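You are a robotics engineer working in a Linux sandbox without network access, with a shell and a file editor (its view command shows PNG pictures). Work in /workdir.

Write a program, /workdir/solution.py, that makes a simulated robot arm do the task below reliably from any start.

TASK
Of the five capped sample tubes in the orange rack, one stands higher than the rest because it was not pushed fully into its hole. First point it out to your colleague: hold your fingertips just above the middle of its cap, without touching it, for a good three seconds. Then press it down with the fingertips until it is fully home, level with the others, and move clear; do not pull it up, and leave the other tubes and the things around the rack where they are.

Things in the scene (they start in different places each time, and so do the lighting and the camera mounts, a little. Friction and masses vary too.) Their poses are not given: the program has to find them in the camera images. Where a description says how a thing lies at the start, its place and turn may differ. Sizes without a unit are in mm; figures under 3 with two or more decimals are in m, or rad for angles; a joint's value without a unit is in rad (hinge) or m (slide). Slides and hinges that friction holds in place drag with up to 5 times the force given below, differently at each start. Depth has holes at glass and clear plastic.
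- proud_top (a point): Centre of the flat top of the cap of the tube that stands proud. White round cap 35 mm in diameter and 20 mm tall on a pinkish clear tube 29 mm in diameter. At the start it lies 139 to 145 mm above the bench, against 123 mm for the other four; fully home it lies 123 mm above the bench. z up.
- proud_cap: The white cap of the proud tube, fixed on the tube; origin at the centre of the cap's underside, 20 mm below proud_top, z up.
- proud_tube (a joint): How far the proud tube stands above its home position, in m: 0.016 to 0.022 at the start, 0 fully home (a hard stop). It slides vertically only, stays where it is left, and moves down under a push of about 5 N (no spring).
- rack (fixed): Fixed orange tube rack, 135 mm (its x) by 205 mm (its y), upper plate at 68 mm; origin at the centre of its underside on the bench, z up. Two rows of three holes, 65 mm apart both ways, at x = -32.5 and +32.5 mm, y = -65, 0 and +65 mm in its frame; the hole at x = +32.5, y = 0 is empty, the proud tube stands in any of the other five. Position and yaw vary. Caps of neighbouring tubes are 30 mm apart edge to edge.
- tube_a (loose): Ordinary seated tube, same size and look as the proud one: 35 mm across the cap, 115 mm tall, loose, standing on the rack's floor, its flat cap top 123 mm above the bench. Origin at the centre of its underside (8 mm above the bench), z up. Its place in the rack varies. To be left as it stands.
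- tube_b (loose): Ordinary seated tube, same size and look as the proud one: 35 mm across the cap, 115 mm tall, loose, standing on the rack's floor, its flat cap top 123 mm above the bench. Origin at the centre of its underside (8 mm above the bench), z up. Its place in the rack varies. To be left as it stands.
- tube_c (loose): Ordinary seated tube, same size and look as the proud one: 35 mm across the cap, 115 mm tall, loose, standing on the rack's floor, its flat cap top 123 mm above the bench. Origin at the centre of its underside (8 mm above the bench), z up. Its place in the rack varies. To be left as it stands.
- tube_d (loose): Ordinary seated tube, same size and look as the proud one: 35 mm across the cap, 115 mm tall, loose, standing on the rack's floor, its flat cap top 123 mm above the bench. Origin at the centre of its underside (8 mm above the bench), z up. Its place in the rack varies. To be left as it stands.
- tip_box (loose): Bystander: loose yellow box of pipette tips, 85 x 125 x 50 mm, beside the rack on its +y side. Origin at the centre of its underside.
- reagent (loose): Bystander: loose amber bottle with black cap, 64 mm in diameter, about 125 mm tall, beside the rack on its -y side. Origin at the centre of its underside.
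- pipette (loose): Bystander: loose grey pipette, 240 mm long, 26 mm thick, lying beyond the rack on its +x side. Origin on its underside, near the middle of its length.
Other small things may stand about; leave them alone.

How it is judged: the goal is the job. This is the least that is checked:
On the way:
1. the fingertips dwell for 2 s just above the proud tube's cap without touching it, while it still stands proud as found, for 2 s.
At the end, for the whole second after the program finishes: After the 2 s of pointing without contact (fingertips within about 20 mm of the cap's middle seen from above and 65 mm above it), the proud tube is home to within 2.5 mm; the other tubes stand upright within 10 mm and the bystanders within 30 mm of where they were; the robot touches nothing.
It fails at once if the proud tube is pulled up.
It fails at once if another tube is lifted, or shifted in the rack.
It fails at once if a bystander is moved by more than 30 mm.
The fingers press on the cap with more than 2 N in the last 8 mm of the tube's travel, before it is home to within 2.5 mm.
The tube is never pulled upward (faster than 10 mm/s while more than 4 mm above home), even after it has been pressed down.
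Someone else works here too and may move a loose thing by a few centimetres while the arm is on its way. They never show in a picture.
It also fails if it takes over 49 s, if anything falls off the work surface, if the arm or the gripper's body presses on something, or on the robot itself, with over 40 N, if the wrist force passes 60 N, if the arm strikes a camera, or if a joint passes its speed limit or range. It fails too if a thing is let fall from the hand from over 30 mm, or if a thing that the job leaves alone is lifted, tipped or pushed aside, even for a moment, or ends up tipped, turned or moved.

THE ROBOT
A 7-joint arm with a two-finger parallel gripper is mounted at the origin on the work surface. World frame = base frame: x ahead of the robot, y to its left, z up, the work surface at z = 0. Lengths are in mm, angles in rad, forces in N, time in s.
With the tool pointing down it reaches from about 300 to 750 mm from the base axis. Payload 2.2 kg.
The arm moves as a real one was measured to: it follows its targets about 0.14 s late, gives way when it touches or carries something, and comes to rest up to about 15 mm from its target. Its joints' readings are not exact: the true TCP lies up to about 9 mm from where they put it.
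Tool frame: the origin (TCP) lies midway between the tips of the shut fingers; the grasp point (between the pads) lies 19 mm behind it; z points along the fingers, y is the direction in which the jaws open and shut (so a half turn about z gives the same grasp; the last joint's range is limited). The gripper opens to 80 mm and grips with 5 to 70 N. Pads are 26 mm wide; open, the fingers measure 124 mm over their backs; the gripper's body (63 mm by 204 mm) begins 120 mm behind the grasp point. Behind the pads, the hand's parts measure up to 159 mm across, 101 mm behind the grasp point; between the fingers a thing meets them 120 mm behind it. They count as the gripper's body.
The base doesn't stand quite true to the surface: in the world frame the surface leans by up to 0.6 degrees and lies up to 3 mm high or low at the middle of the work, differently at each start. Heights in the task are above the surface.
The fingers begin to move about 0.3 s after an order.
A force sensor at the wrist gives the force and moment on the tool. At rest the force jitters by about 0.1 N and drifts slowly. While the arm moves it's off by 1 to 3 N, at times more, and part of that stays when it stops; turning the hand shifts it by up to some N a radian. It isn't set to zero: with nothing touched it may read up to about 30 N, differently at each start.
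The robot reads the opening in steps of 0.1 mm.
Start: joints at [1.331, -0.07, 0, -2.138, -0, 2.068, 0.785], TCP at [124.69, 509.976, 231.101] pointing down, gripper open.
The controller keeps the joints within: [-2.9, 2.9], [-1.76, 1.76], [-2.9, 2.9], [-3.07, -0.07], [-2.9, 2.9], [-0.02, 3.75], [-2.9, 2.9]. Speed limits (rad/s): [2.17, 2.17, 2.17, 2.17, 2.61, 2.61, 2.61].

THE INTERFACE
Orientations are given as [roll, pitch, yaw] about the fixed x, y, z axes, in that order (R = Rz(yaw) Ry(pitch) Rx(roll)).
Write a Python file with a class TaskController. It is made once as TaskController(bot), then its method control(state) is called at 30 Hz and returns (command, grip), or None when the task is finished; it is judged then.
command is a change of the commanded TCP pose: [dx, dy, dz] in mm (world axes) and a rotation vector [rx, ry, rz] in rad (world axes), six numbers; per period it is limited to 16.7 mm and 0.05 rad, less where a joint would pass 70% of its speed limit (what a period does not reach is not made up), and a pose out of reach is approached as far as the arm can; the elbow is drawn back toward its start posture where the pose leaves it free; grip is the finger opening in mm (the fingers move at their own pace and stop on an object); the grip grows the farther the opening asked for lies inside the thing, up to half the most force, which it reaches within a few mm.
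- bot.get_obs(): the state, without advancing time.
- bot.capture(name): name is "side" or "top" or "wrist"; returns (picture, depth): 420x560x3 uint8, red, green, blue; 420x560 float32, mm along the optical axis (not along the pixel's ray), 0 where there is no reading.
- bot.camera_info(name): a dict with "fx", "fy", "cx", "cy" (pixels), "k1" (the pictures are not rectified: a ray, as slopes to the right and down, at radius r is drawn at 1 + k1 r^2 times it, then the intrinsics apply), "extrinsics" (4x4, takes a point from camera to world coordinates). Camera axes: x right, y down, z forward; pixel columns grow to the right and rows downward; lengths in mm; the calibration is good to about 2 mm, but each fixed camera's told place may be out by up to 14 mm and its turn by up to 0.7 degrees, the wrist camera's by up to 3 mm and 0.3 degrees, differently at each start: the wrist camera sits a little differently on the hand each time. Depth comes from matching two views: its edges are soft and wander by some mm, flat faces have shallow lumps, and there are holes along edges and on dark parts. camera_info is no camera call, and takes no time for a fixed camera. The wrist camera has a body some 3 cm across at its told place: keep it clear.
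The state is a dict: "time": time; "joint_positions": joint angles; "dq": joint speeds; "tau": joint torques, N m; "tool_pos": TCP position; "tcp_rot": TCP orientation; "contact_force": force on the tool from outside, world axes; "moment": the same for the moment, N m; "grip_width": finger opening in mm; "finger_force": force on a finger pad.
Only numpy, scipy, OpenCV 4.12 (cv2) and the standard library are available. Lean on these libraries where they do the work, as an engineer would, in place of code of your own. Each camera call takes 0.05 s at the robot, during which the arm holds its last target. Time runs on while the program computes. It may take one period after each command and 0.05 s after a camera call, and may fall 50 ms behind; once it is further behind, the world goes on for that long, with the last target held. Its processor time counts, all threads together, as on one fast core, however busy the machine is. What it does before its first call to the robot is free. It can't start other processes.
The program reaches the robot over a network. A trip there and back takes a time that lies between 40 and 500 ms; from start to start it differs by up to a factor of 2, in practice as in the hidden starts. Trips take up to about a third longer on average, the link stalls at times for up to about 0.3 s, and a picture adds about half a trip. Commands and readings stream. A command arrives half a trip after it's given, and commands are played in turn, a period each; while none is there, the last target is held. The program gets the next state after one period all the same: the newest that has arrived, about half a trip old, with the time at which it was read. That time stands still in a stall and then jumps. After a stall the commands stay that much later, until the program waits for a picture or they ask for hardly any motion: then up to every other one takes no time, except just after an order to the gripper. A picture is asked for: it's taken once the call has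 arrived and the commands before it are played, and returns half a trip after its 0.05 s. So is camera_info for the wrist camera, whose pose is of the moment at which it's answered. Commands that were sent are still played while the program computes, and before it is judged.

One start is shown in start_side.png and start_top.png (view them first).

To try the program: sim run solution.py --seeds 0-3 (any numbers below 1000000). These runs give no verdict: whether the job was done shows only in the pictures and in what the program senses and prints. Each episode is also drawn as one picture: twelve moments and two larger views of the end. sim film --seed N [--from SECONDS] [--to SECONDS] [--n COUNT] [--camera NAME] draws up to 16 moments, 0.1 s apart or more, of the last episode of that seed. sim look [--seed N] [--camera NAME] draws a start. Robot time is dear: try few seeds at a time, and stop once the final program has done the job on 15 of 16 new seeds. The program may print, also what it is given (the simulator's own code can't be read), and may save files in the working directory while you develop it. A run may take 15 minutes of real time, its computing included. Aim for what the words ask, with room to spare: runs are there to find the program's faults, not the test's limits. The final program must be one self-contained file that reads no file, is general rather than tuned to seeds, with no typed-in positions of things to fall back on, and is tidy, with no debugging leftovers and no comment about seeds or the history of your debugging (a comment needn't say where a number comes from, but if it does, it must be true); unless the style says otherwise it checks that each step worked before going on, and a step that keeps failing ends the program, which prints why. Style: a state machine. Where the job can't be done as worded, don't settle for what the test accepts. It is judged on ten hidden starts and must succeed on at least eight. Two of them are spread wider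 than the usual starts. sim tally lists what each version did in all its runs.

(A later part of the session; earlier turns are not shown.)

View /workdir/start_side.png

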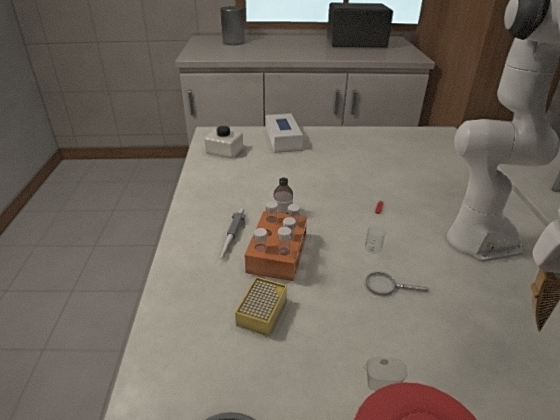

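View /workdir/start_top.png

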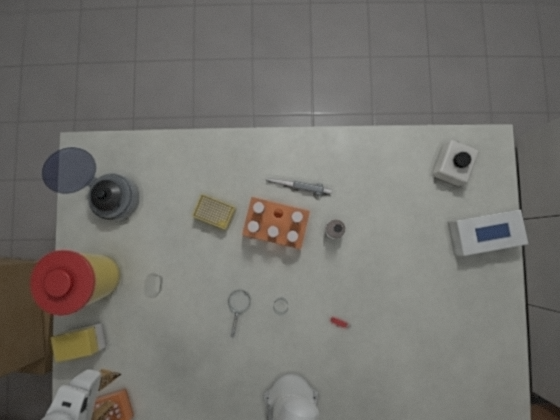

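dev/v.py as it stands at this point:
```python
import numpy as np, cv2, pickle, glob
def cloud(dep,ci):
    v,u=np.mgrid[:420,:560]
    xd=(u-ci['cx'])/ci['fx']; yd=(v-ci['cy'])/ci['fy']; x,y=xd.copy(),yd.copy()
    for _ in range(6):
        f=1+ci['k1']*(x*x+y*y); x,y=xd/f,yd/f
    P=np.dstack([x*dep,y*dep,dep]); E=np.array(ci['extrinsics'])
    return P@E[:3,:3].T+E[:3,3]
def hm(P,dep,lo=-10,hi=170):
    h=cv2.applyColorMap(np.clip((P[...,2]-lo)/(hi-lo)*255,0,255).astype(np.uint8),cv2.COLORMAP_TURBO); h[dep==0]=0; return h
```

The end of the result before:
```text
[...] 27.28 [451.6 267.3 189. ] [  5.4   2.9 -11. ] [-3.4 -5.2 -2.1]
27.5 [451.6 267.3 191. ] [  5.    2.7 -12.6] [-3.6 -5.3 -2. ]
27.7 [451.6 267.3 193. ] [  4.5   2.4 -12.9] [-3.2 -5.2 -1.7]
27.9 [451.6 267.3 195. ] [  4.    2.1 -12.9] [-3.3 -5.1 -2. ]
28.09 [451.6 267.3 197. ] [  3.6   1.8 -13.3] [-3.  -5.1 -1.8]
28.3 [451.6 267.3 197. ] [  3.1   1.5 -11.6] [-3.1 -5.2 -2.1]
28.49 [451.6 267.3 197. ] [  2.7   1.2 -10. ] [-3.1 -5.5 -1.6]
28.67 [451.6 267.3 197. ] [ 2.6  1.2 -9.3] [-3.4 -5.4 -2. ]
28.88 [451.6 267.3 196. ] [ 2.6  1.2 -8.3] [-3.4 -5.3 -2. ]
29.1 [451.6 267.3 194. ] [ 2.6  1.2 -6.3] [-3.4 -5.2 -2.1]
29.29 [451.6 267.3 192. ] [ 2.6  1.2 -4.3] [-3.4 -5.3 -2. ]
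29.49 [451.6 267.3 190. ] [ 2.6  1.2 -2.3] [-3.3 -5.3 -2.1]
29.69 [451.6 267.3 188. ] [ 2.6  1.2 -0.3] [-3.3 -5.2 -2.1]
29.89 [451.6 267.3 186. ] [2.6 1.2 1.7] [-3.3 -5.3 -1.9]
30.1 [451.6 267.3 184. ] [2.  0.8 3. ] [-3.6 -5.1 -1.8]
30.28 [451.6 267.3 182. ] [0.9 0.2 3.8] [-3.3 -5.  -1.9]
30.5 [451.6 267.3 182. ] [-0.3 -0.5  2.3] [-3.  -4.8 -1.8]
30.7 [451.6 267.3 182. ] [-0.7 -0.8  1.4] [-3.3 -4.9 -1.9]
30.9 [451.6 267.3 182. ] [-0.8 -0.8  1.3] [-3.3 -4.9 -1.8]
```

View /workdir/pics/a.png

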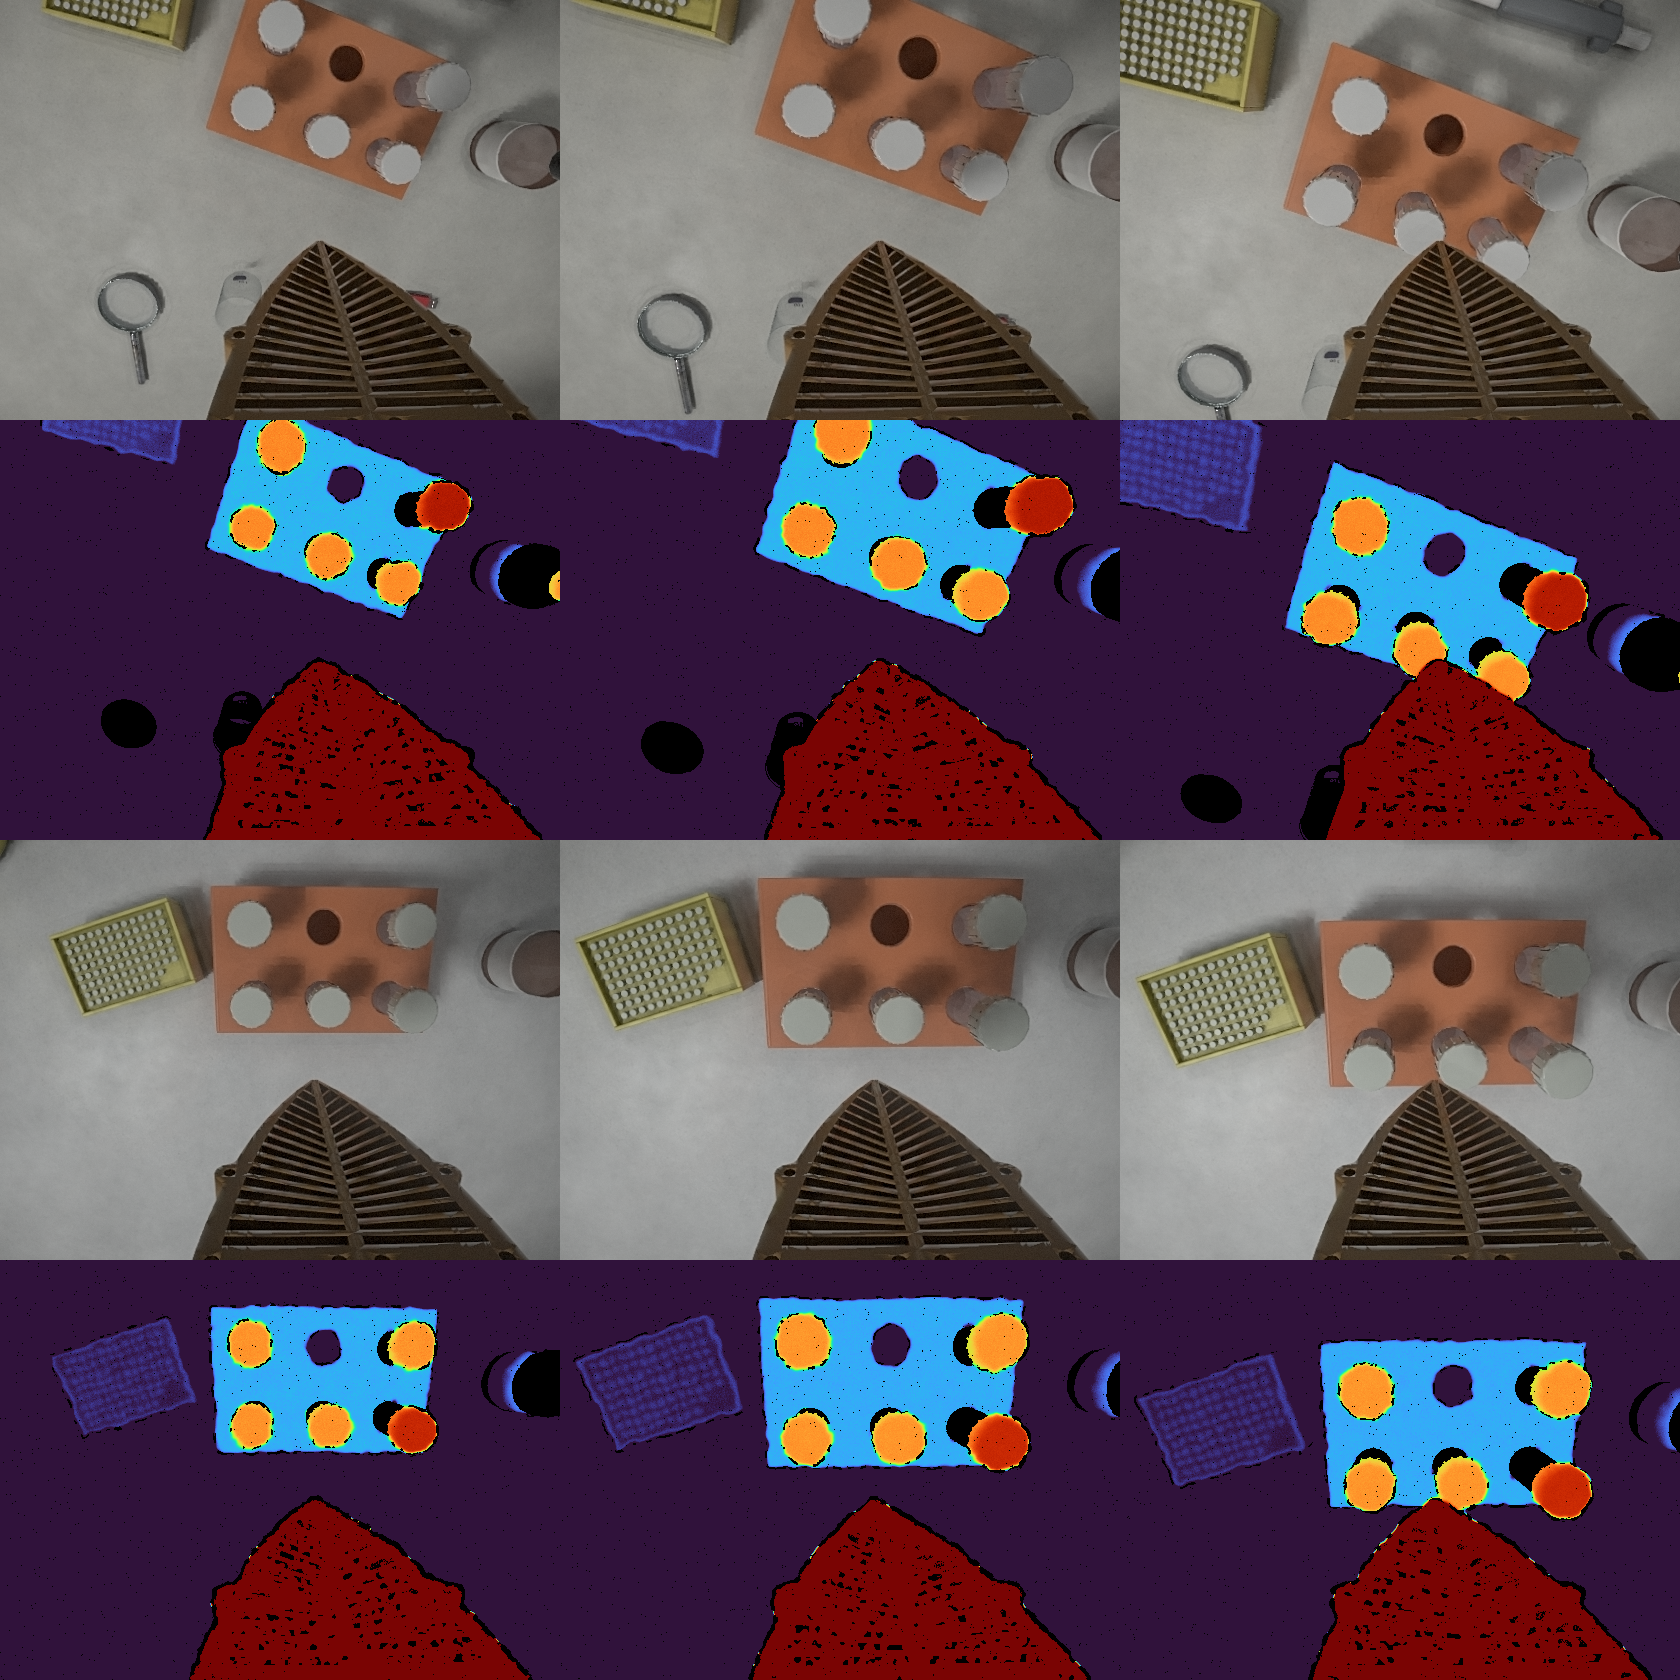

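```bash
cd /workdir/dev; cat > c.py <<'E'
from v import *
from scipy.spatial.transform import Rotation as R
np.set_printoptions(suppress=True,linewidth=200,precision=1)
for f in sorted(glob.glob('p1_*')):
    log,shots=pickle.load(open(f,'rb'))
    for (im,dep),ci,st in shots:
        P=cloud(dep,ci); z=P[...,2]
        m=((z>105)&(z<160)&(dep>0)).astype(np.uint8)
        m=cv2.morphologyEx(m,cv2.MORPH_CLOSE,np.ones((3,3)))
        n,l,s,_=cv2.connectedComponentsWithStats(m); out=[]
        for k in range(1,n):
            if s[k,4]<600: continue
            q=P[(l==k)&(dep>0)]; top=np.percentile(q[:,2],60); t=q[abs(q[:,2]-top)<2]; c=t.mean(0)
            inner=q[np.hypot(*(q[:,:2]-c[:2]).T)<10]
            (cx,cy),r=cv2.minEnclosingCircle(q[abs(q[:,2]-top)<4][:,:2].astype(np.float32))
            out.append(np.r_[c[:2],np.median(inner[:,2]),inner[:,2].std(),cx-c[0],cy-c[1],r])
        out.sort(key=lambda o:o[1]+.3*o[0])
        pl=P[(z>55)&(z<80)&(dep>0)&(im[...,0].astype(int)-im[...,2]>50)]; A=np.c_[pl[:,:2]-pl[:,:2].mean(0),np.ones(len(pl))]; k=np.ones(len(pl),bool)
        for _ in range(4): co=np.linalg.lstsq(A[k],pl[k,2],rcond=None)[0]; k=abs(A@co-pl[:,2])<1.5
        print(st['tool_pos'],'plate',co*[100,100,1]); print(np.array(out))
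    Rt=R.from_euler('xyz',st['tcp_rot']).as_matrix(); T=(P-st['tool_pos'])@Rt
    E=np.array(ci['extrinsics']); print('cam in tool',(E[:3,3]-st['tool_pos'])@Rt)
    for z0 in range(4,-60,-4):
        k=(dep>0)&(T[...,2]<z0)&(T[...,2]>z0-4)&(np.hypot(T[...,0],T[...,1])<50)
        if k.sum(): print(z0,k.sum(),np.percentile(T[k][:,:2],[2,50,98],axis=0).T.ravel())
    p=(st['tool_pos']-E[:3,3])@E[:3,:3]; print('tcp px',p[:2]/p[2]*ci['fx']+[ci['cx'],ci['cy']])
    cv2.imwrite('../pics/z%s.png'%f[-6:-4],cv2.resize(shots[0][0][0][210:290,280:360,::-1],None,fx=8,fy=8,interpolation=cv2.INTER_NEAREST))
E
python3 c.py; ls ../pics; cd ..; sim film --seed 1 --from 17 --to 18 --n 1 --camera side
```

View /workdir/pics/film_5_1.png

```text
[440.9 -73.9 242. ] plate [ 0.4 -0.  76.6]
[[ 509.7 -194.4  152.6    0.8   -0.9   -0.7   17.6]
 [ 456.3 -158.6  131.     0.7   -0.7   -1.2   17.3]
 [ 491.2 -105.8  131.1    0.7   -0.9   -0.5   17. ]
 [ 579.6  -87.8  131.4    0.8   -0.6   -0.6   18.3]
 [ 526.4  -52.4  131.3    0.7   -0.2    0.1   16.3]]
[440.9 -74.  242. ] plate [ 0.4  0.  76.5]
[[ 509.9 -194.1  152.7    0.7   -0.5   -1.1   17.1]
 [ 456.1 -158.7  130.7    0.7    0.4   -0.4   17.4]
 [ 491.8 -105.7  131.1    0.8   -0.3   -0.2   16.8]
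 [ 580.1  -87.5  131.7    0.8   -0.5    0.5   17.8]
 [ 526.4  -52.2  131.4    0.7   -0.3    0.4   16.4]]
[441.5 -73.8 191.3] plate [ 0.5  0.1 76.4]
[[ 509.2 -193.6  152.4    0.7   -0.7   -1.8   18.2]
 [ 456.6 -158.4  130.5    0.7   -0.9   -1.4   17.6]
 [ 491.2 -105.3  131.1    0.7   -0.5   -0.1   17.3]
 [ 575.6  -86.2  131.4    0.7    3.1   -0.7   16.4]
 [ 526.4  -51.8  131.3    0.7   -0.2   -0.1   16.5]]
[463.8 -79.2 178.4] plate [ 0.4  0.1 76.3]
[[ 509.5 -193.7  152.3    0.7   -0.1   -1.7   18.4]
 [ 456.5 -158.7  130.4    0.6   -1.7   -1.7   17.9]
 [ 491.8 -105.6  130.9    0.7   -0.6    0.6   17.7]
 [ 579.7  -87.1  131.3    0.7    0.2    0.3   17.1]
 [ 526.8  -53.   131.1    0.7   -1.     0.4   17.7]]
[ 492.5 -113.3  178.4] plate [ 0.2  0.  76.1]
[[ 510.4 -194.4  152.     0.7   -1.3   -0.7   17.3]
 [ 459.2 -162.2  130.4    2.2   -2.6    3.1   19.1]
 [ 493.8 -106.1  130.8    3.    -3.1   -0.    17.7]
 [ 580.1  -88.3  131.2    0.7   -0.2    0.6   16.5]
 [ 527.1  -53.1  131.     0.7   -0.9    0.6   17.4]]
[ 492.1 -113.5  178.3] plate [ 0.2  0.1 76.1]
[[ 510.2 -194.4  152.     0.7   -1.9   -0.8   18.1]
 [ 458.9 -162.   130.3    1.7   -4.1    2.9   17.7]
 [ 493.7 -105.9  130.9    4.2   -2.9   -0.9   17.4]
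 [ 580.1  -88.3  131.1    0.7   -0.3    0.5   16.5]
 [ 527.2  -53.3  130.9    0.7   -0.3    0.1   17.4]]
[ 491.3 -113.1  178.1] plate [ 0.1  0.1 76.1]
[[ 510.2 -194.3  152.     0.7   -1.1   -1.    17.5]
 [ 458.5 -161.9  130.3    2.5   -3.8    4.3   19.1]
 [ 493.3 -106.2  130.9    2.8   -3.2   -0.8   17.8]
 [ 580.2  -87.9  131.2    0.7   -0.     0.4   16.8]
 [ 527.3  -53.2  130.8    0.7   -1.     1.    17.6]]
cam in tool [  83.2  -21.9 -186.2]
4 18 [ -8.5   7.   10.3 -15.9   2.9  32.1]
0 24 [ -5.8   6.5  10.8 -12.6   4.2  30.7]
-4 40 [-17.4  10.   12.3 -29.4   0.8  35.3]
-8 89 [-13.3  11.2  12.4 -16.4  -1.7  34.9]
-12 111 [ -9.3  10.8  12.4 -19.3  -1.5  36. ]
-16 199 [ -2.8  10.6  12.5 -17.2  -1.6  29.7]
-20 194 [ -0.   10.1  11.9 -19.8   0.2  25. ]
-24 233 [  0.6  10.3  12.1 -17.9   1.7  26.5]
-28 261 [  1.1  10.4  12.1 -19.6   1.8  30.1]
-32 314 [  0.   10.7  12.  -23.8   0.9  23.6]
-36 324 [  0.1  10.7  12.  -27.7  -0.3  20.6]
-40 399 [  5.7  11.   12.3 -24.2  -1.5  25. ]
-44 442 [  5.2  11.1  12.5 -24.   -1.8  25. ]
-48 606 [  3.7  10.9  12.5 -27.4  -0.6  27.7]
-52 551 [ -0.2  10.9  12.4 -25.2   0.5  31. ]
-56 594 [  5.9  11.1  12.5 -28.7  -0.4  28. ]
tcp px [318.2 258.6]
[425.2 246.6 240.1] plate [ 0.  -0.4 75.4]
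[[495.4 190.3 149.    0.7   0.2  -1.   16.9]
 [463.7 244.5 130.2   0.8  -0.5  -1.1  16.8]
 [550.6 222.5 129.9   0.7   0.   -1.1  17.3]
 [431.4 299.5 130.1   0.7  -1.1  -0.   17.1]
 [485.8 332.1 129.9   0.8  -0.2  -0.4  16.2]]
[425.2 246.6 240.1] plate [-0.1 -0.4 75.3]
[[495.5 190.6 148.9   0.7   0.3  -1.4  17.3]
 [463.5 244.4 130.1   0.8  -0.7  -0.5  16.8]
 [550.8 222.7 129.8   0.8   1.   -1.   17.3]
 [431.  299.6 130.    0.7  -0.9  -0.2  17.1]
 [486.  332.3 129.9   0.8   0.3  -0.1  16. ]]
[425.1 247.  190.1] plate [-0.1 -0.4 75. ]
[[495.4 191.  148.5   0.7   0.1  -1.9  17.5]
 [463.  245.3 129.6   0.7  -1.4  -1.2  18. ]
 [550.3 223.3 129.7   0.7   0.1  -1.3  17.4]
 [430.3 300.3 129.5   0.7  -0.4  -1.1  17.3]
 [485.4 333.2 129.5   0.7  -0.3   0.2  16.9]]
[444.8 258.5 178. ] plate [-0.1 -0.4 74.9]
[[496.2 191.4 148.4   0.7   0.4  -2.   18.2]
 [463.4 245.9 129.6   0.7  -1.1  -0.7  17.3]
 [550.2 223.7 129.6   0.7   1.1  -0.7  18.2]
 [431.1 300.1 129.6   0.7  -0.8  -0.2  17.2]
 [485.3 333.1 129.4   0.7  -0.4  -0.4  17.1]]
[450.3 263.9 180. ] plate [-0.2 -0.4 74.9]
[[496.2 191.4 148.4   0.6  -0.2  -2.2  17.6]
 [463.7 245.6 129.7   0.7  -1.2  -0.4  17.2]
 [550.9 223.5 129.6   0.7   0.1  -1.3  17.4]
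 [430.8 300.1 129.7   0.7  -1.1  -0.7  17.5]
 [485.5 332.9 129.5   0.7  -0.6  -0.1  16.9]]
[450.3 264.  180. ] plate [-0.3 -0.4 74.9]
[[496.3 191.5 148.4   0.6  -0.   -2.2  17.7]
 [463.6 245.9 129.6   0.6  -0.9  -1.   16.8]
 [551.1 223.6 129.6   0.7   0.2  -0.9  17.4]
 [431.2 300.3 129.6   0.7  -1.3  -0.7  17.3]
 [485.7 333.  129.5   0.7  -0.6  -0.5  17. ]]
[450.3 264.  180. ] plate [-0.2 -0.4 74.9]
[[496.2 191.7 148.5   0.7  -0.2  -2.5  17.8]
 [463.7 245.7 129.6   0.6  -1.2  -0.5  17.3]
 [550.9 223.2 129.7   0.7   0.6  -1.2  17.7]
 [431.2 300.2 129.8   0.7  -1.2  -1.   17.1]
 [485.5 332.9 129.4   0.7  -0.8  -0.3  17. ]]
cam in tool [  83.2  -21.9 -186.2]
4 20 [-14.8   3.9  10.1 -29.3  -0.3  30.7]
0 27 [-13.4   7.6  11.8 -29.7  -2.4  23.2]
-4 38 [-12.3   9.8  12.7 -29.7  -1.   26.4]
-8 99 [ -7.8  11.2  13.1 -27.5  -3.   22.7]
-12 111 [ -5.9  11.1  12.7 -16.8  -2.   24. ]
-16 153 [ -5.7  11.1  12.4 -29.1  -2.5  18.5]
-20 189 [ -3.7  10.9  12.5 -27.3  -5.1  19.8]
-24 237 [ -0.1  11.3  12.7 -27.6  -3.2  15.9]
-28 254 [  3.7  11.1  12.8 -22.   -2.5  17.8]
-32 332 [  6.4  11.2  12.8 -24.9  -2.7  17. ]
-36 329 [  3.5  11.2  13.2 -21.8  -0.9  21.6]
-40 467 [  1.2  11.1  12.8 -28.3  -4.8  20.3]
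-44 429 [  1.   11.1  12.5 -26.7  -4.   23.8]
-48 508 [  6.7  11.1  12.7 -28.6  -3.2  26.3]
-52 543 [  3.4  11.4  12.9 -29.   -2.8  25.6]
-56 637 [  6.2  11.6  13.1 -30.9  -2.   26. ]
tcp px [318.2 258.6]
a.png
film_3_0.png
film_3_1.png
film_3_2.png
film_5_0.png
film_5_1.png
look_1.png
look_2.png
look_3.png
z41.png
z70.png
picture: /workdir/pics/part_0_1.png
```

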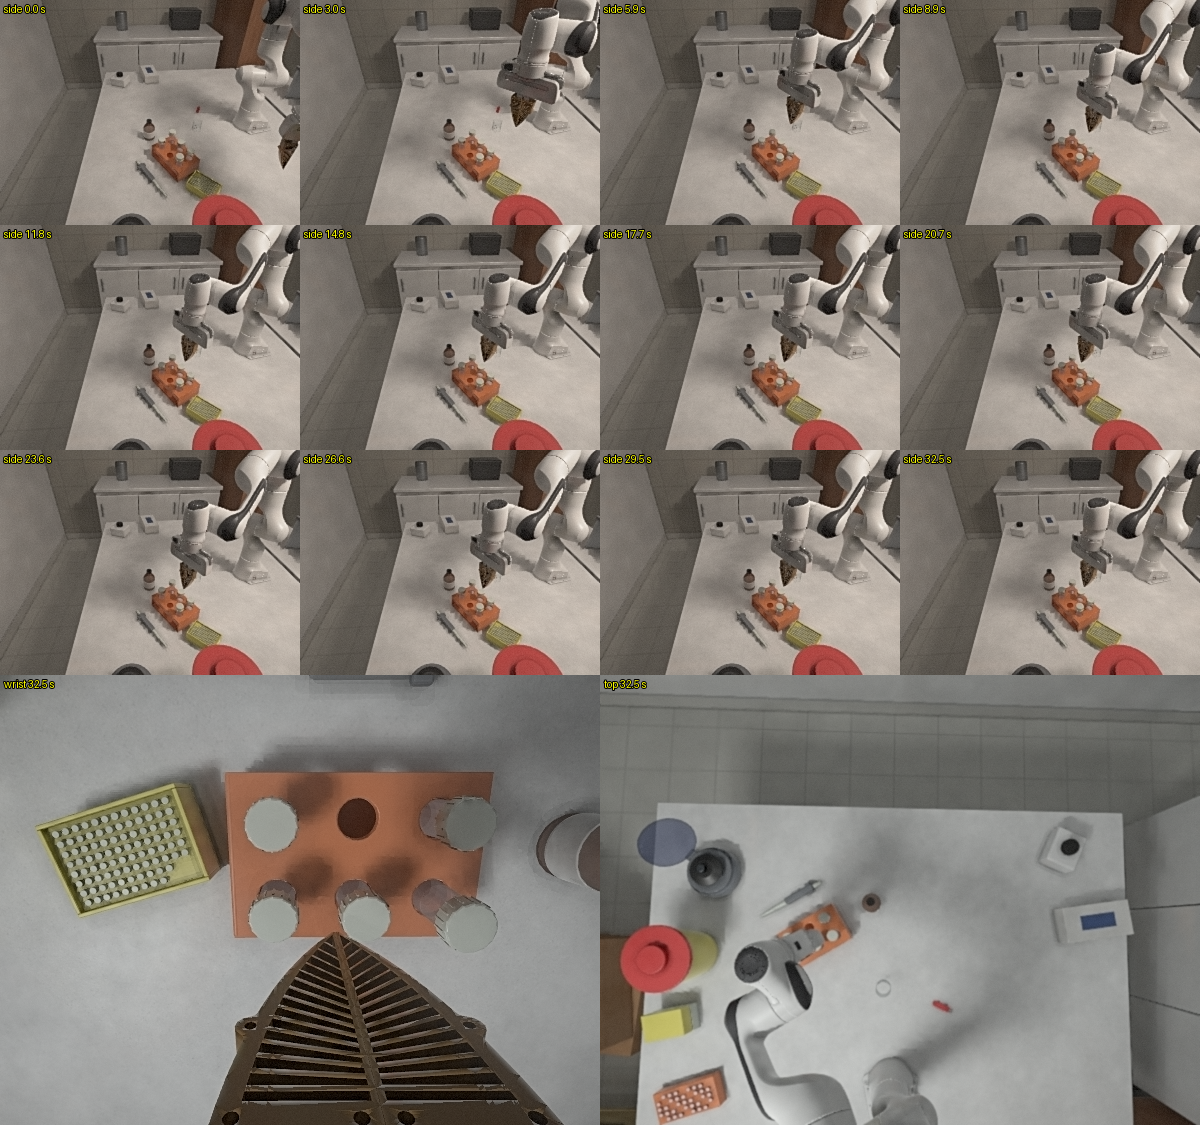

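```bash
cd /workdir; cat > solution.py <<'E'
"""Point at the one sample tube that stands proud of its rack, then press it home.

A fixed camera finds the rack; the wrist camera measures the five caps, before
and after the press. The shut fingertips do the pointing and the pressing.
Lengths are in mm, angles in rad, forces in N and times in s.
"""
from collections import deque, namedtuple
from enum import Enum, auto

import cv2
import numpy as np
from scipy.spatial.transform import Rotation

PERIOD = 1 / 30
SHUT = 0.0
UP = np.array([0.0, 0.0, 1.0])

# The rack and its tubes; heights are above the bench.
RACK_SIZE = np.array([135.0, 205.0])
PLATE_HEIGHT = 68.0
HOLES = np.array([(x, y) for x in (-32.5, 32.5) for y in (-65.0, 0.0, 65.0)])
TUBE_COUNT = 5
CAP_RADIUS = 17.5
SEATED_HEIGHT = 123.0
MIN_PROUD = 8.0             # a cap this far above the rest is the proud one
LEVEL_TOLERANCE = 1.2       # a cap no farther above the rest than this is home

# Where the fingertips go.
TRAVEL_HEIGHT = 310.0
VIEW_HEIGHT = 255.0
VIEW_SETBACK = 55.0         # keeps the fingers out of the view of the rack
VIEW_MAX_TWIST = 0.8        # turn of the hand away from the arm's own direction
MIN_REACH = 310.0
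HOVER_GAP = 40.0
POINT_GAP = 15.0
POINT_TIME = 3.6

# Peak speeds in mm/s.
TRAVEL_SPEED = 420.0
NEAR_SPEED = 180.0
FINE_SPEED = 55.0
PRESS_SPEED = 10.0

# Pressing.
TOUCH_FORCE = 3.0
STOP_FORCE_RISE = 5.0       # rise in force, without travel, that marks the stop
MAX_PUSH = 38.0
HOME_BAND = 6.0             # doubt about the fingertips' height when the tube is home
MAX_SLIP = 11.0

MAX_TRIES = 3
LAST_PRESS_START = 35.0
DEADLINE = 45.0

Rack = namedtuple("Rack", "centre yaw")
Cap = namedtuple("Cap", "top height")


class NotSeen(Exception):
    """A picture does not show what was looked for."""


# ---------------------------------------------------------------- perception

class View:
    """One picture as world points, with their heights above the bench."""

    def __init__(self, bot, camera):
        self.rgb, depth = bot.capture(camera)
        info = bot.camera_info(camera)
        rows, cols = np.nonzero(depth > 0)
        if len(rows) < 0.2 * depth.size:
            raise NotSeen(f"the {camera} camera gives hardly any depth")
        matrix = np.array([[info["fx"], 0, info["cx"]], [0, info["fy"], info["cy"]], [0, 0, 1]])
        pixels = np.column_stack([cols, rows]).astype(np.float32)[:, None]
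        slopes = cv2.undistortPoints(pixels, matrix, np.array([info["k1"], 0, 0, 0]))[:, 0]
        local = np.column_stack([slopes, np.ones(len(slopes))]) * depth[rows, cols, None]
        pose = np.asarray(info["extrinsics"])
        world = local @ pose[:3, :3].T + pose[:3, 3]
        self.points = np.full(depth.shape + (3,), np.nan)
        self.points[rows, cols] = world
        plane = self.fit_bench(world[::15])
        self.height = self.points[..., 2] - self.points[..., :2] @ plane[:2] - plane[2]

    @staticmethod
    def fit_bench(points):
        """The bench as (a, b, c) of z = a x + b y + c."""
        points = points[np.abs(points[:, 2]) < 40]
        if len(points) < 300:
            raise NotSeen("the bench is not in view")
        basis = np.column_stack([points[:, :2], np.ones(len(points))])
        plane = np.array([0.0, 0.0, np.median(points[:, 2])])
        for band in (20, 10, 5, 3):
            near = np.abs(basis @ plane - points[:, 2]) < band
            plane = np.linalg.lstsq(basis[near], points[near, 2], rcond=None)[0]
        return plane

    def find_rack(self):
        """The orange patch at plate height that is closest to the rack in size."""
        hue, saturation, _ = cv2.split(cv2.cvtColor(self.rgb, cv2.COLOR_RGB2HSV))
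        plate = ((hue < 21) | (hue > 172)) & (saturation > 60)
        plate &= np.abs(self.height - PLATE_HEIGHT) < 12
        joined = cv2.morphologyEx(plate.astype(np.uint8), cv2.MORPH_CLOSE, np.ones((5, 5)))
        count, labels, stats, _ = cv2.connectedComponentsWithStats(joined)
        best, best_misfit = None, 30.0
        for label in range(1, count):
            if stats[label, cv2.CC_STAT_AREA] < 300:
                continue
            patch = self.points[plate & (labels == label), :2].astype(np.float32)
            centre, size, degrees = cv2.minAreaRect(patch)
            misfit = np.abs(np.sort(size) - RACK_SIZE).max()
            if misfit < best_misfit:
                yaw = np.radians(degrees if size[0] < size[1] else degrees + 90)
                best, best_misfit = Rack(np.array(centre), yaw), misfit
        if best is None:
            raise NotSeen("no orange plate of the rack's size")
        return best

    def find_caps(self, rack):
        """The five caps, each looked for above a hole of the rack."""
        raised = (self.height > SEATED_HEIGHT - 12) & (self.height < SEATED_HEIGHT + 35)
        points, heights = self.points[raised], self.height[raised]
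        holes = rack.centre + HOLES @ Rotation.from_euler("z", rack.yaw).as_matrix()[:2, :2].T
        caps = []
        for hole in holes:
            near = np.linalg.norm(points[:, :2] - hole, axis=1) < CAP_RADIUS + 14
            if near.sum() > 200:
                caps.append(self.measure_cap(points[near], heights[near]))
        if len(caps) != TUBE_COUNT:
            raise NotSeen(f"{len(caps)} caps in the rack instead of {TUBE_COUNT}")
        return caps

    @staticmethod
    def measure_cap(points, heights):
        """Centre and height of the flat top among the points of one cap."""
        flat = np.abs(heights - np.percentile(heights, 60)) < 2.5
        top = points[flat].mean(axis=0)
        spread = np.sqrt(2 * np.linalg.eigvalsh(np.cov(points[flat, :2].T)) * 2)
        if np.abs(spread - CAP_RADIUS).max() > 4:
            raise NotSeen("a cap is not fully in view")
        middle = np.linalg.norm(points[:, :2] - top[:2], axis=1) < 0.6 * CAP_RADIUS
        top[2] = np.median(points[middle, 2])
        return Cap(top, np.median(heights[middle]))


def excess(cap, caps):
    """How far a cap stands above the other caps."""
    return cap.height - np.median([other.height for other in caps if other is not cap])


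# -------------------------------------------------------------------- motion

def wrap(angle, period=2 * np.pi):
    return (angle + period / 2) % period - period / 2


def to_polar(point):
    return np.array([np.hypot(point[0], point[1]), np.arctan2(point[1], point[0]), point[2]])


def from_polar(polar):
    return np.array([polar[0] * np.cos(polar[1]), polar[0] * np.sin(polar[1]), polar[2]])


class Arm:
    """Steers the downward tool along smooth paths and trims out joint friction.

    `aim` is where the fingertips should be; what is commanded is `aim + trim`.
    """

    TRIM_GAIN = 1.0         # 1/s, low enough for a slow link
    TRIM_MIN_SPEED = 4.0    # gets a stuck joint moving in good time
    TRIM_DEADBAND = 1.2
    TRIM_LIMIT = 30.0
    TURN_SPEED = 1.1
    HISTORY = 0.3

    def __init__(self, state):
        self.aim = np.array(state["tool_pos"], float)
        self.yaw = float(state["tcp_rot"][2])
        self.trim = np.zeros(3)
        self.sent = np.append(self.aim, self.yaw)
        self.path = deque()
        self.recent = deque()
        self.path_end = 0.0
        self.sense(state)

    def sense(self, state):
        self.time = state["time"]
        self.position = np.array(state["tool_pos"], float)
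        self.fresh = not self.recent or self.time > self.recent[-1][0]
        if self.fresh:
            self.recent.append((self.time, self.position, state["contact_force"][2]))
        while len(self.recent) > 2 and self.recent[1][0] <= self.time - self.HISTORY:
            self.recent.popleft()

    @property
    def error(self):
        return self.aim - self.position

    @property
    def lift(self):
        """Upward force on the tool, lightly smoothed; not zeroed."""
        return np.mean([force for _, _, force in list(self.recent)[-3:]])

    @property
    def path_played(self):
        return not self.path and self.time > self.path_end + self.HISTORY

    @property
    def at_rest(self):
        return self.path_played and np.linalg.norm(self.position - self.recent[0][1]) < 0.8

    def move(self, goal, speed, yaw=None):
        """Plan a path to `goal` that curves around the base."""
        start, end = to_polar(self.aim), to_polar(goal)
        turn = 0.0 if yaw is None else wrap(yaw - self.yaw)
        length = np.linalg.norm((end - start) * [1, max(start[0], end[0]), 1])
        duration = np.pi / 2 * max(length / speed, abs(turn) / self.TURN_SPEED, 0.3)
        shares = (1 - np.cos(np.linspace(0, np.pi, int(duration / PERIOD) + 2)[1:])) / 2
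        self.path = deque((from_polar(start + s * (end - start)), self.yaw + s * turn)
                          for s in shares)

    def correct(self, axes):
        """One period of integral action on the given world axes."""
        error = self.error * axes
        size = np.linalg.norm(error)
        if self.fresh and size > self.TRIM_DEADBAND:
            self.trim += error / size * max(self.TRIM_GAIN * size, self.TRIM_MIN_SPEED) * PERIOD
            self.trim = np.clip(self.trim, -self.TRIM_LIMIT, self.TRIM_LIMIT)

    def command(self):
        if self.path:
            self.aim, self.yaw = self.path.popleft()
            self.path_end = self.time
        wanted = np.append(self.aim + self.trim, self.yaw)
        change, self.sent = wanted - self.sent, wanted
        return np.array([*change[:3], 0.0, 0.0, change[3]])


# ------------------------------------------------------------- state machine

class State(Enum):
    FIND_RACK = auto()
    RISE = auto()
    TRAVEL = auto()
    SURVEY = auto()
    HOVER = auto()
    LOWER = auto()
    POINT = auto()
    PRESS = auto()
    WITHDRAW = auto()
    GIVE_UP = auto()
    DONE = auto()


class TaskController:
    """FIND_RACK, RISE, TRAVEL, SURVEY, HOVER, LOWER, POINT, PRESS, WITHDRAW, SURVEY, DONE.

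    SURVEY decides what is left to do, so a step that fails withdraws to it.
    """

    LEVEL = np.array([1.0, 1.0, 0.0])
    ALL_AXES = np.ones(3)

    def __init__(self, bot):
        self.bot = bot
        self.arm = None
        self.state = State.FIND_RACK
        self.entered = 0.0
        self.failures = dict.fromkeys(State, 0)
        self.grip_width = None
        self.rack = None
        self.view_height = VIEW_HEIGHT
        self.cap_top = None         # top of the proud cap, as last seen
        self.home_z = None          # height of that top when the tube is home
        self.pointed = False
        self.pressed = False
        self.zero_force = 0.0
        self.last_travel = None     # (height, push) when the fingertips last sank

    def control(self, state):
        if self.arm is None:
            self.arm = Arm(state)
        self.arm.sense(state)
        self.grip_width = state["grip_width"]
        if self.arm.time > DEADLINE and self.state not in (State.SURVEY, State.GIVE_UP):
            self.give_up(f"out of time in {self.state.name}")
        getattr(self, "run_" + self.state.name.lower())()
        if self.state is State.DONE:
            return None
        return self.arm.command(), SHUT

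    # Transitions

    def enter(self, state):
        self.state, self.entered = state, self.arm.time

    @property
    def elapsed(self):
        return self.arm.time - self.entered

    @property
    def push(self):
        return self.arm.lift - self.zero_force

    def may_retry(self, why):
        """Count a failure of the present step; give up if it keeps failing."""
        self.failures[self.state] += 1
        print(f"{self.arm.time:.1f} s: {self.state.name} failed: {why}")
        if self.failures[self.state] < MAX_TRIES:
            return True
        self.give_up(f"{self.state.name} failed {MAX_TRIES} times: {why}")
        return False

    def give_up(self, why):
        print(f"{self.arm.time:.1f} s: giving up: {why}")
        self.arm.move(np.append(self.arm.aim[:2], max(self.arm.aim[2], VIEW_HEIGHT)), NEAR_SPEED)
        self.enter(State.GIVE_UP)

    def withdraw(self):
        self.arm.move(self.cap_top + HOVER_GAP * UP, NEAR_SPEED)
        self.enter(State.WITHDRAW)

    def view_pose(self, height):
        """Fingertip position and hand yaw that put the rack across the wrist picture."""
        bearing = np.arctan2(self.rack.centre[1], self.rack.centre[0])
        twist = np.clip(wrap(self.rack.yaw - bearing, np.pi), -VIEW_MAX_TWIST, VIEW_MAX_TWIST)
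        yaw = bearing + twist
        spot = self.rack.centre - VIEW_SETBACK * np.array([np.cos(yaw), np.sin(yaw)])
        spot *= max(1.0, MIN_REACH / np.linalg.norm(spot))
        return np.append(spot, height), yaw

    def start_survey(self):
        goal, yaw = self.view_pose(self.view_height)
        self.arm.move(goal, NEAR_SPEED, yaw)
        self.enter(State.SURVEY)

    def settled(self, axes, tolerance, patience):
        """Trim the finished move until it is on target; withdraw if it never is."""
        arm = self.arm
        if not arm.path_played:
            return False
        miss = np.linalg.norm(arm.error * axes)
        waited = arm.time - arm.path_end
        if miss < (tolerance if waited < patience else 2 * tolerance):
            return arm.at_rest
        arm.correct(axes)
        if waited > 2 * patience and self.may_retry(f"fingertips stay {miss:.0f} mm off"):
            self.withdraw()
        return False

    # States

    def run_find_rack(self):
        camera = ("top", "side")[self.failures[State.FIND_RACK] % 2]
        try:
            self.rack = View(self.bot, camera).find_rack()
        except NotSeen as why:
            self.may_retry(why)
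            return
        self.arm.move(np.append(self.arm.aim[:2], TRAVEL_HEIGHT), NEAR_SPEED)
        self.enter(State.RISE)

    def run_rise(self):
        if not self.arm.path and self.arm.error[2] < 30:
            goal, yaw = self.view_pose(TRAVEL_HEIGHT)
            self.arm.move(goal, TRAVEL_SPEED, yaw)
            self.enter(State.TRAVEL)
        elif self.elapsed > 4:
            self.give_up("the arm does not rise")

    def run_travel(self):
        if not self.arm.path and np.linalg.norm(self.arm.error) < 50 and self.grip_width < 3:
            self.start_survey()
        elif self.elapsed > 9:
            self.give_up("the hand did not arrive over the rack with its fingers shut")

    def run_survey(self):
        if not self.arm.at_rest:
            if self.elapsed > 6:
                self.give_up("the arm does not come to rest")
            return
        try:
            view = View(self.bot, "wrist")
            self.rack = view.find_rack()
            caps = view.find_caps(self.rack)
            cap = self.pick_cap(caps)
        except NotSeen as why:
            if self.may_retry(why):
                self.view_height += 35
                self.start_survey()
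            return
        proud = excess(cap, caps)
        print(f"{self.arm.time:.1f} s: cap at {cap.top.round()} stands {proud:.1f} mm proud")
        if self.pressed and proud < LEVEL_TOLERANCE:
            print("The tube is home and the hand is clear.")
            self.enter(State.DONE)
        elif self.arm.time > LAST_PRESS_START:
            self.give_up("the tube is not home and there is no time for another press")
        else:
            self.cap_top, self.home_z = cap.top, cap.top[2] - proud
            self.arm.move(self.cap_top + HOVER_GAP * UP, NEAR_SPEED)
            self.enter(State.HOVER)

    def pick_cap(self, caps):
        """The cap already worked on, or else the only one that clearly stands proud."""
        if self.cap_top is not None:
            return min(caps, key=lambda cap: np.linalg.norm(cap.top[:2] - self.cap_top[:2]))
        proud = [cap for cap in caps if excess(cap, caps) > MIN_PROUD]
        if len(proud) != 1:
            raise NotSeen(f"{len(proud)} caps stand proud instead of one")
        return proud[0]

    def run_hover(self):
        if self.settled(self.ALL_AXES, tolerance=5.0, patience=2.0):
            self.zero_force = self.arm.lift
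            self.arm.move(self.cap_top + POINT_GAP * UP, FINE_SPEED)
            self.enter(State.LOWER)

    def run_lower(self):
        if not self.arm.path_played:
            self.arm.correct(self.LEVEL)
        if self.push > 2 * TOUCH_FORCE:
            if self.may_retry("touched something on the way down"):
                self.withdraw()
        elif self.settled(self.ALL_AXES, tolerance=3.0, patience=2.5):
            self.zero_force = self.arm.lift
            self.enter(State.POINT)

    def run_point(self):
        if np.linalg.norm(self.arm.error) > 8 or abs(self.push) > TOUCH_FORCE:
            if self.may_retry("the fingertips did not stay free above the cap"):
                self.withdraw()
        elif self.pointed or self.elapsed > POINT_TIME:
            self.pointed = self.pressed = True
            self.zero_force = self.arm.lift
            self.last_travel = (self.arm.position[2], 0.0)
            self.enter(State.PRESS)

    def run_press(self):
        """Sink until the force climbs while the fingertips, at home height, stand still."""
        arm = self.arm
        z = arm.position[2]
        if z < self.last_travel[0] - 0.5:
            self.last_travel = (z, self.push)
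        at_home_height = z < self.home_z + HOME_BAND
        if at_home_height and self.push > min(self.last_travel[1] + STOP_FORCE_RISE, MAX_PUSH):
            self.withdraw()
            return
        if self.push > MAX_PUSH:
            fault = f"the tube resists {self.push:.0f} N"
        elif z < self.home_z - HOME_BAND - 2 or self.elapsed > 14:
            fault = "the tube's stop was not felt"
        elif np.linalg.norm(arm.error[:2]) > MAX_SLIP:
            fault = "the fingertips are sliding off the cap"
        else:
            if arm.fresh:
                arm.aim = arm.aim - PRESS_SPEED * PERIOD * UP
            arm.correct(self.LEVEL)
            return
        if self.may_retry(fault):
            self.withdraw()

    def run_withdraw(self):
        if not self.arm.path and self.arm.position[2] > self.cap_top[2] + 10:
            self.start_survey()
        elif self.elapsed > 5:
            self.give_up("the fingertips do not come clear of the cap")

    def run_give_up(self):
        if self.arm.at_rest or self.elapsed > 3:
            self.enter(State.DONE)
E
cat > dev/tail.py <<'E'

import pickle as _pk, time as _tm
_Base=TaskController
class _Bot:
    def __init__(s,b): s.b=b; s.shots=[]
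    def capture(s,n): r=s.b.capture(n); s.shots.append([n,r,None]); return r
    def camera_info(s,n): r=s.b.camera_info(n); s.shots[-1][2]=r; return r
class TaskController(_Base):
    def __init__(s,bot): super().__init__(_Bot(bot)); s.log=[]; s.seq=[]
    def control(s,st):
        a=s.state; r=super().control(st)
        s.log.append((st,a.name,s.arm.aim.copy(),s.arm.trim.copy(),s.push,s.cap_top,s.home_z))
        if s.state is not a: s.seq.append('%s@%.1f'%(s.state.name,st['time']))
        if r is None:
            print(' '.join(s.seq)); _pk.dump((s.log,s.bot.shots),open('log_%d.pkl'%_tm.time_ns(),'wb'))
        return r
E
cat > dev/off.py <<'E'
import sys,glob,pickle,time,numpy as np
sys.path.insert(0,'..'); from solution import *
class B:
    def __init__(s,r,ci): s.r,s.ci=r,ci
    def capture(s,n): return s.r
    def camera_info(s,n): return s.ci
if __name__=='__main__':
  for f in sorted(glob.glob('p0_*')):
    d=pickle.load(open(f,'rb'))
    for c in('top','side'):
        t=time.process_time()
        try: print(c,View(B(*d[c]),c).find_rack(),time.process_time()-t)
        except NotSeen as e: print(c,e)
  for f in sorted(glob.glob('p1_*')):
    for r,ci,st in pickle.load(open(f,'rb'))[1]:
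        try:
            v=View(B(r,ci),'w'); k=v.find_rack(); print(k); caps=v.find_caps(k); print([round(float(c.height),1) for c in caps])
        except NotSeen as e: print(e)
E
cd dev; python3 off.py
```

```text
top Rack(centre=array([ 519.79229736, -118.93995667]), yaw=np.float64(2.558784083791872)) 0.250927063
side Rack(centre=array([ 514.8416748, -118.5226593]), yaw=np.float64(2.5665238957099143)) 0.26001103999999997
top Rack(centre=array([478.73397827, 278.30648804]), yaw=np.float64(0.5343730598414052)) 0.288719551
side Rack(centre=array([481.79205322, 251.60984802]), yaw=np.float64(0.5457773148403697)) 0.2665028930000002
top Rack(centre=array([525.72155762, -33.48623657]), yaw=np.float64(2.6495404192630554)) 0.31454676899999967
side Rack(centre=array([533.51251221, -35.14936829]), yaw=np.float64(2.694203694693529)) 0.2844710319999999
Rack(centre=array([ 517.59838867, -125.45283508]), yaw=np.float64(2.5612082927531437))
[122.1, 143.8, 122.2, 122.3, 122.5]
Rack(centre=array([ 517.66680908, -125.21244812]), yaw=np.float64(2.558091329013315))
[122.3, 143.9, 122.2, 122.3, 122.2]
Rack(centre=array([ 517.6171875 , -125.16923523]), yaw=np.float64(2.5609538277109865))
a cap is not fully in view
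Rack(centre=array([ 516.63952637, -124.85954285]), yaw=np.float64(2.550081272823656))
[122.3, 143.9, 122.3, 122.4, 122.3]
Rack(centre=array([ 515.34680176, -124.20832062]), yaw=np.float64(2.5574666845796368))
a cap is not fully in view
Rack(centre=array([ 516.10070801, -124.69917297]), yaw=np.float64(2.5641189280875185))
a cap is not fully in view
Rack(centre=array([ 515.98742676, -124.33637238]), yaw=np.float64(2.5629770311911195))
a cap is not fully in view
Rack(centre=array([490.49136353, 259.26425171]), yaw=np.float64(0.5342024510840719))
[140.8, 122.2, 122.2, 121.9, 122.1]
Rack(centre=array([490.18582153, 259.25964355]), yaw=np.float64(0.5381167652542704))
[140.9, 122.1, 122.2, 121.9, 122.2]
Rack(centre=array([490.20913696, 259.05206299]), yaw=np.float64(0.5372240736568759))
[140.9, 122.0, 122.1, 122.1, 122.2]
Rack(centre=array([489.39303589, 258.69500732]), yaw=np.float64(0.5392431492373194))
[140.9, 122.1, 122.2, 122.1, 122.1]
Rack(centre=array([489.39416504, 258.8409729 ]), yaw=np.float64(0.5352234404669811))
[140.9, 122.2, 122.3, 122.2, 122.2]
Rack(centre=array([489.5670166, 258.8706665]), yaw=np.float64(0.5426773953315175))
[140.9, 122.1, 122.2, 122.1, 122.2]
Rack(centre=array([489.33996582, 258.71481323]), yaw=np.float64(0.5419276821951466))
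[140.9, 122.2, 122.4, 122.2, 122.2]
```

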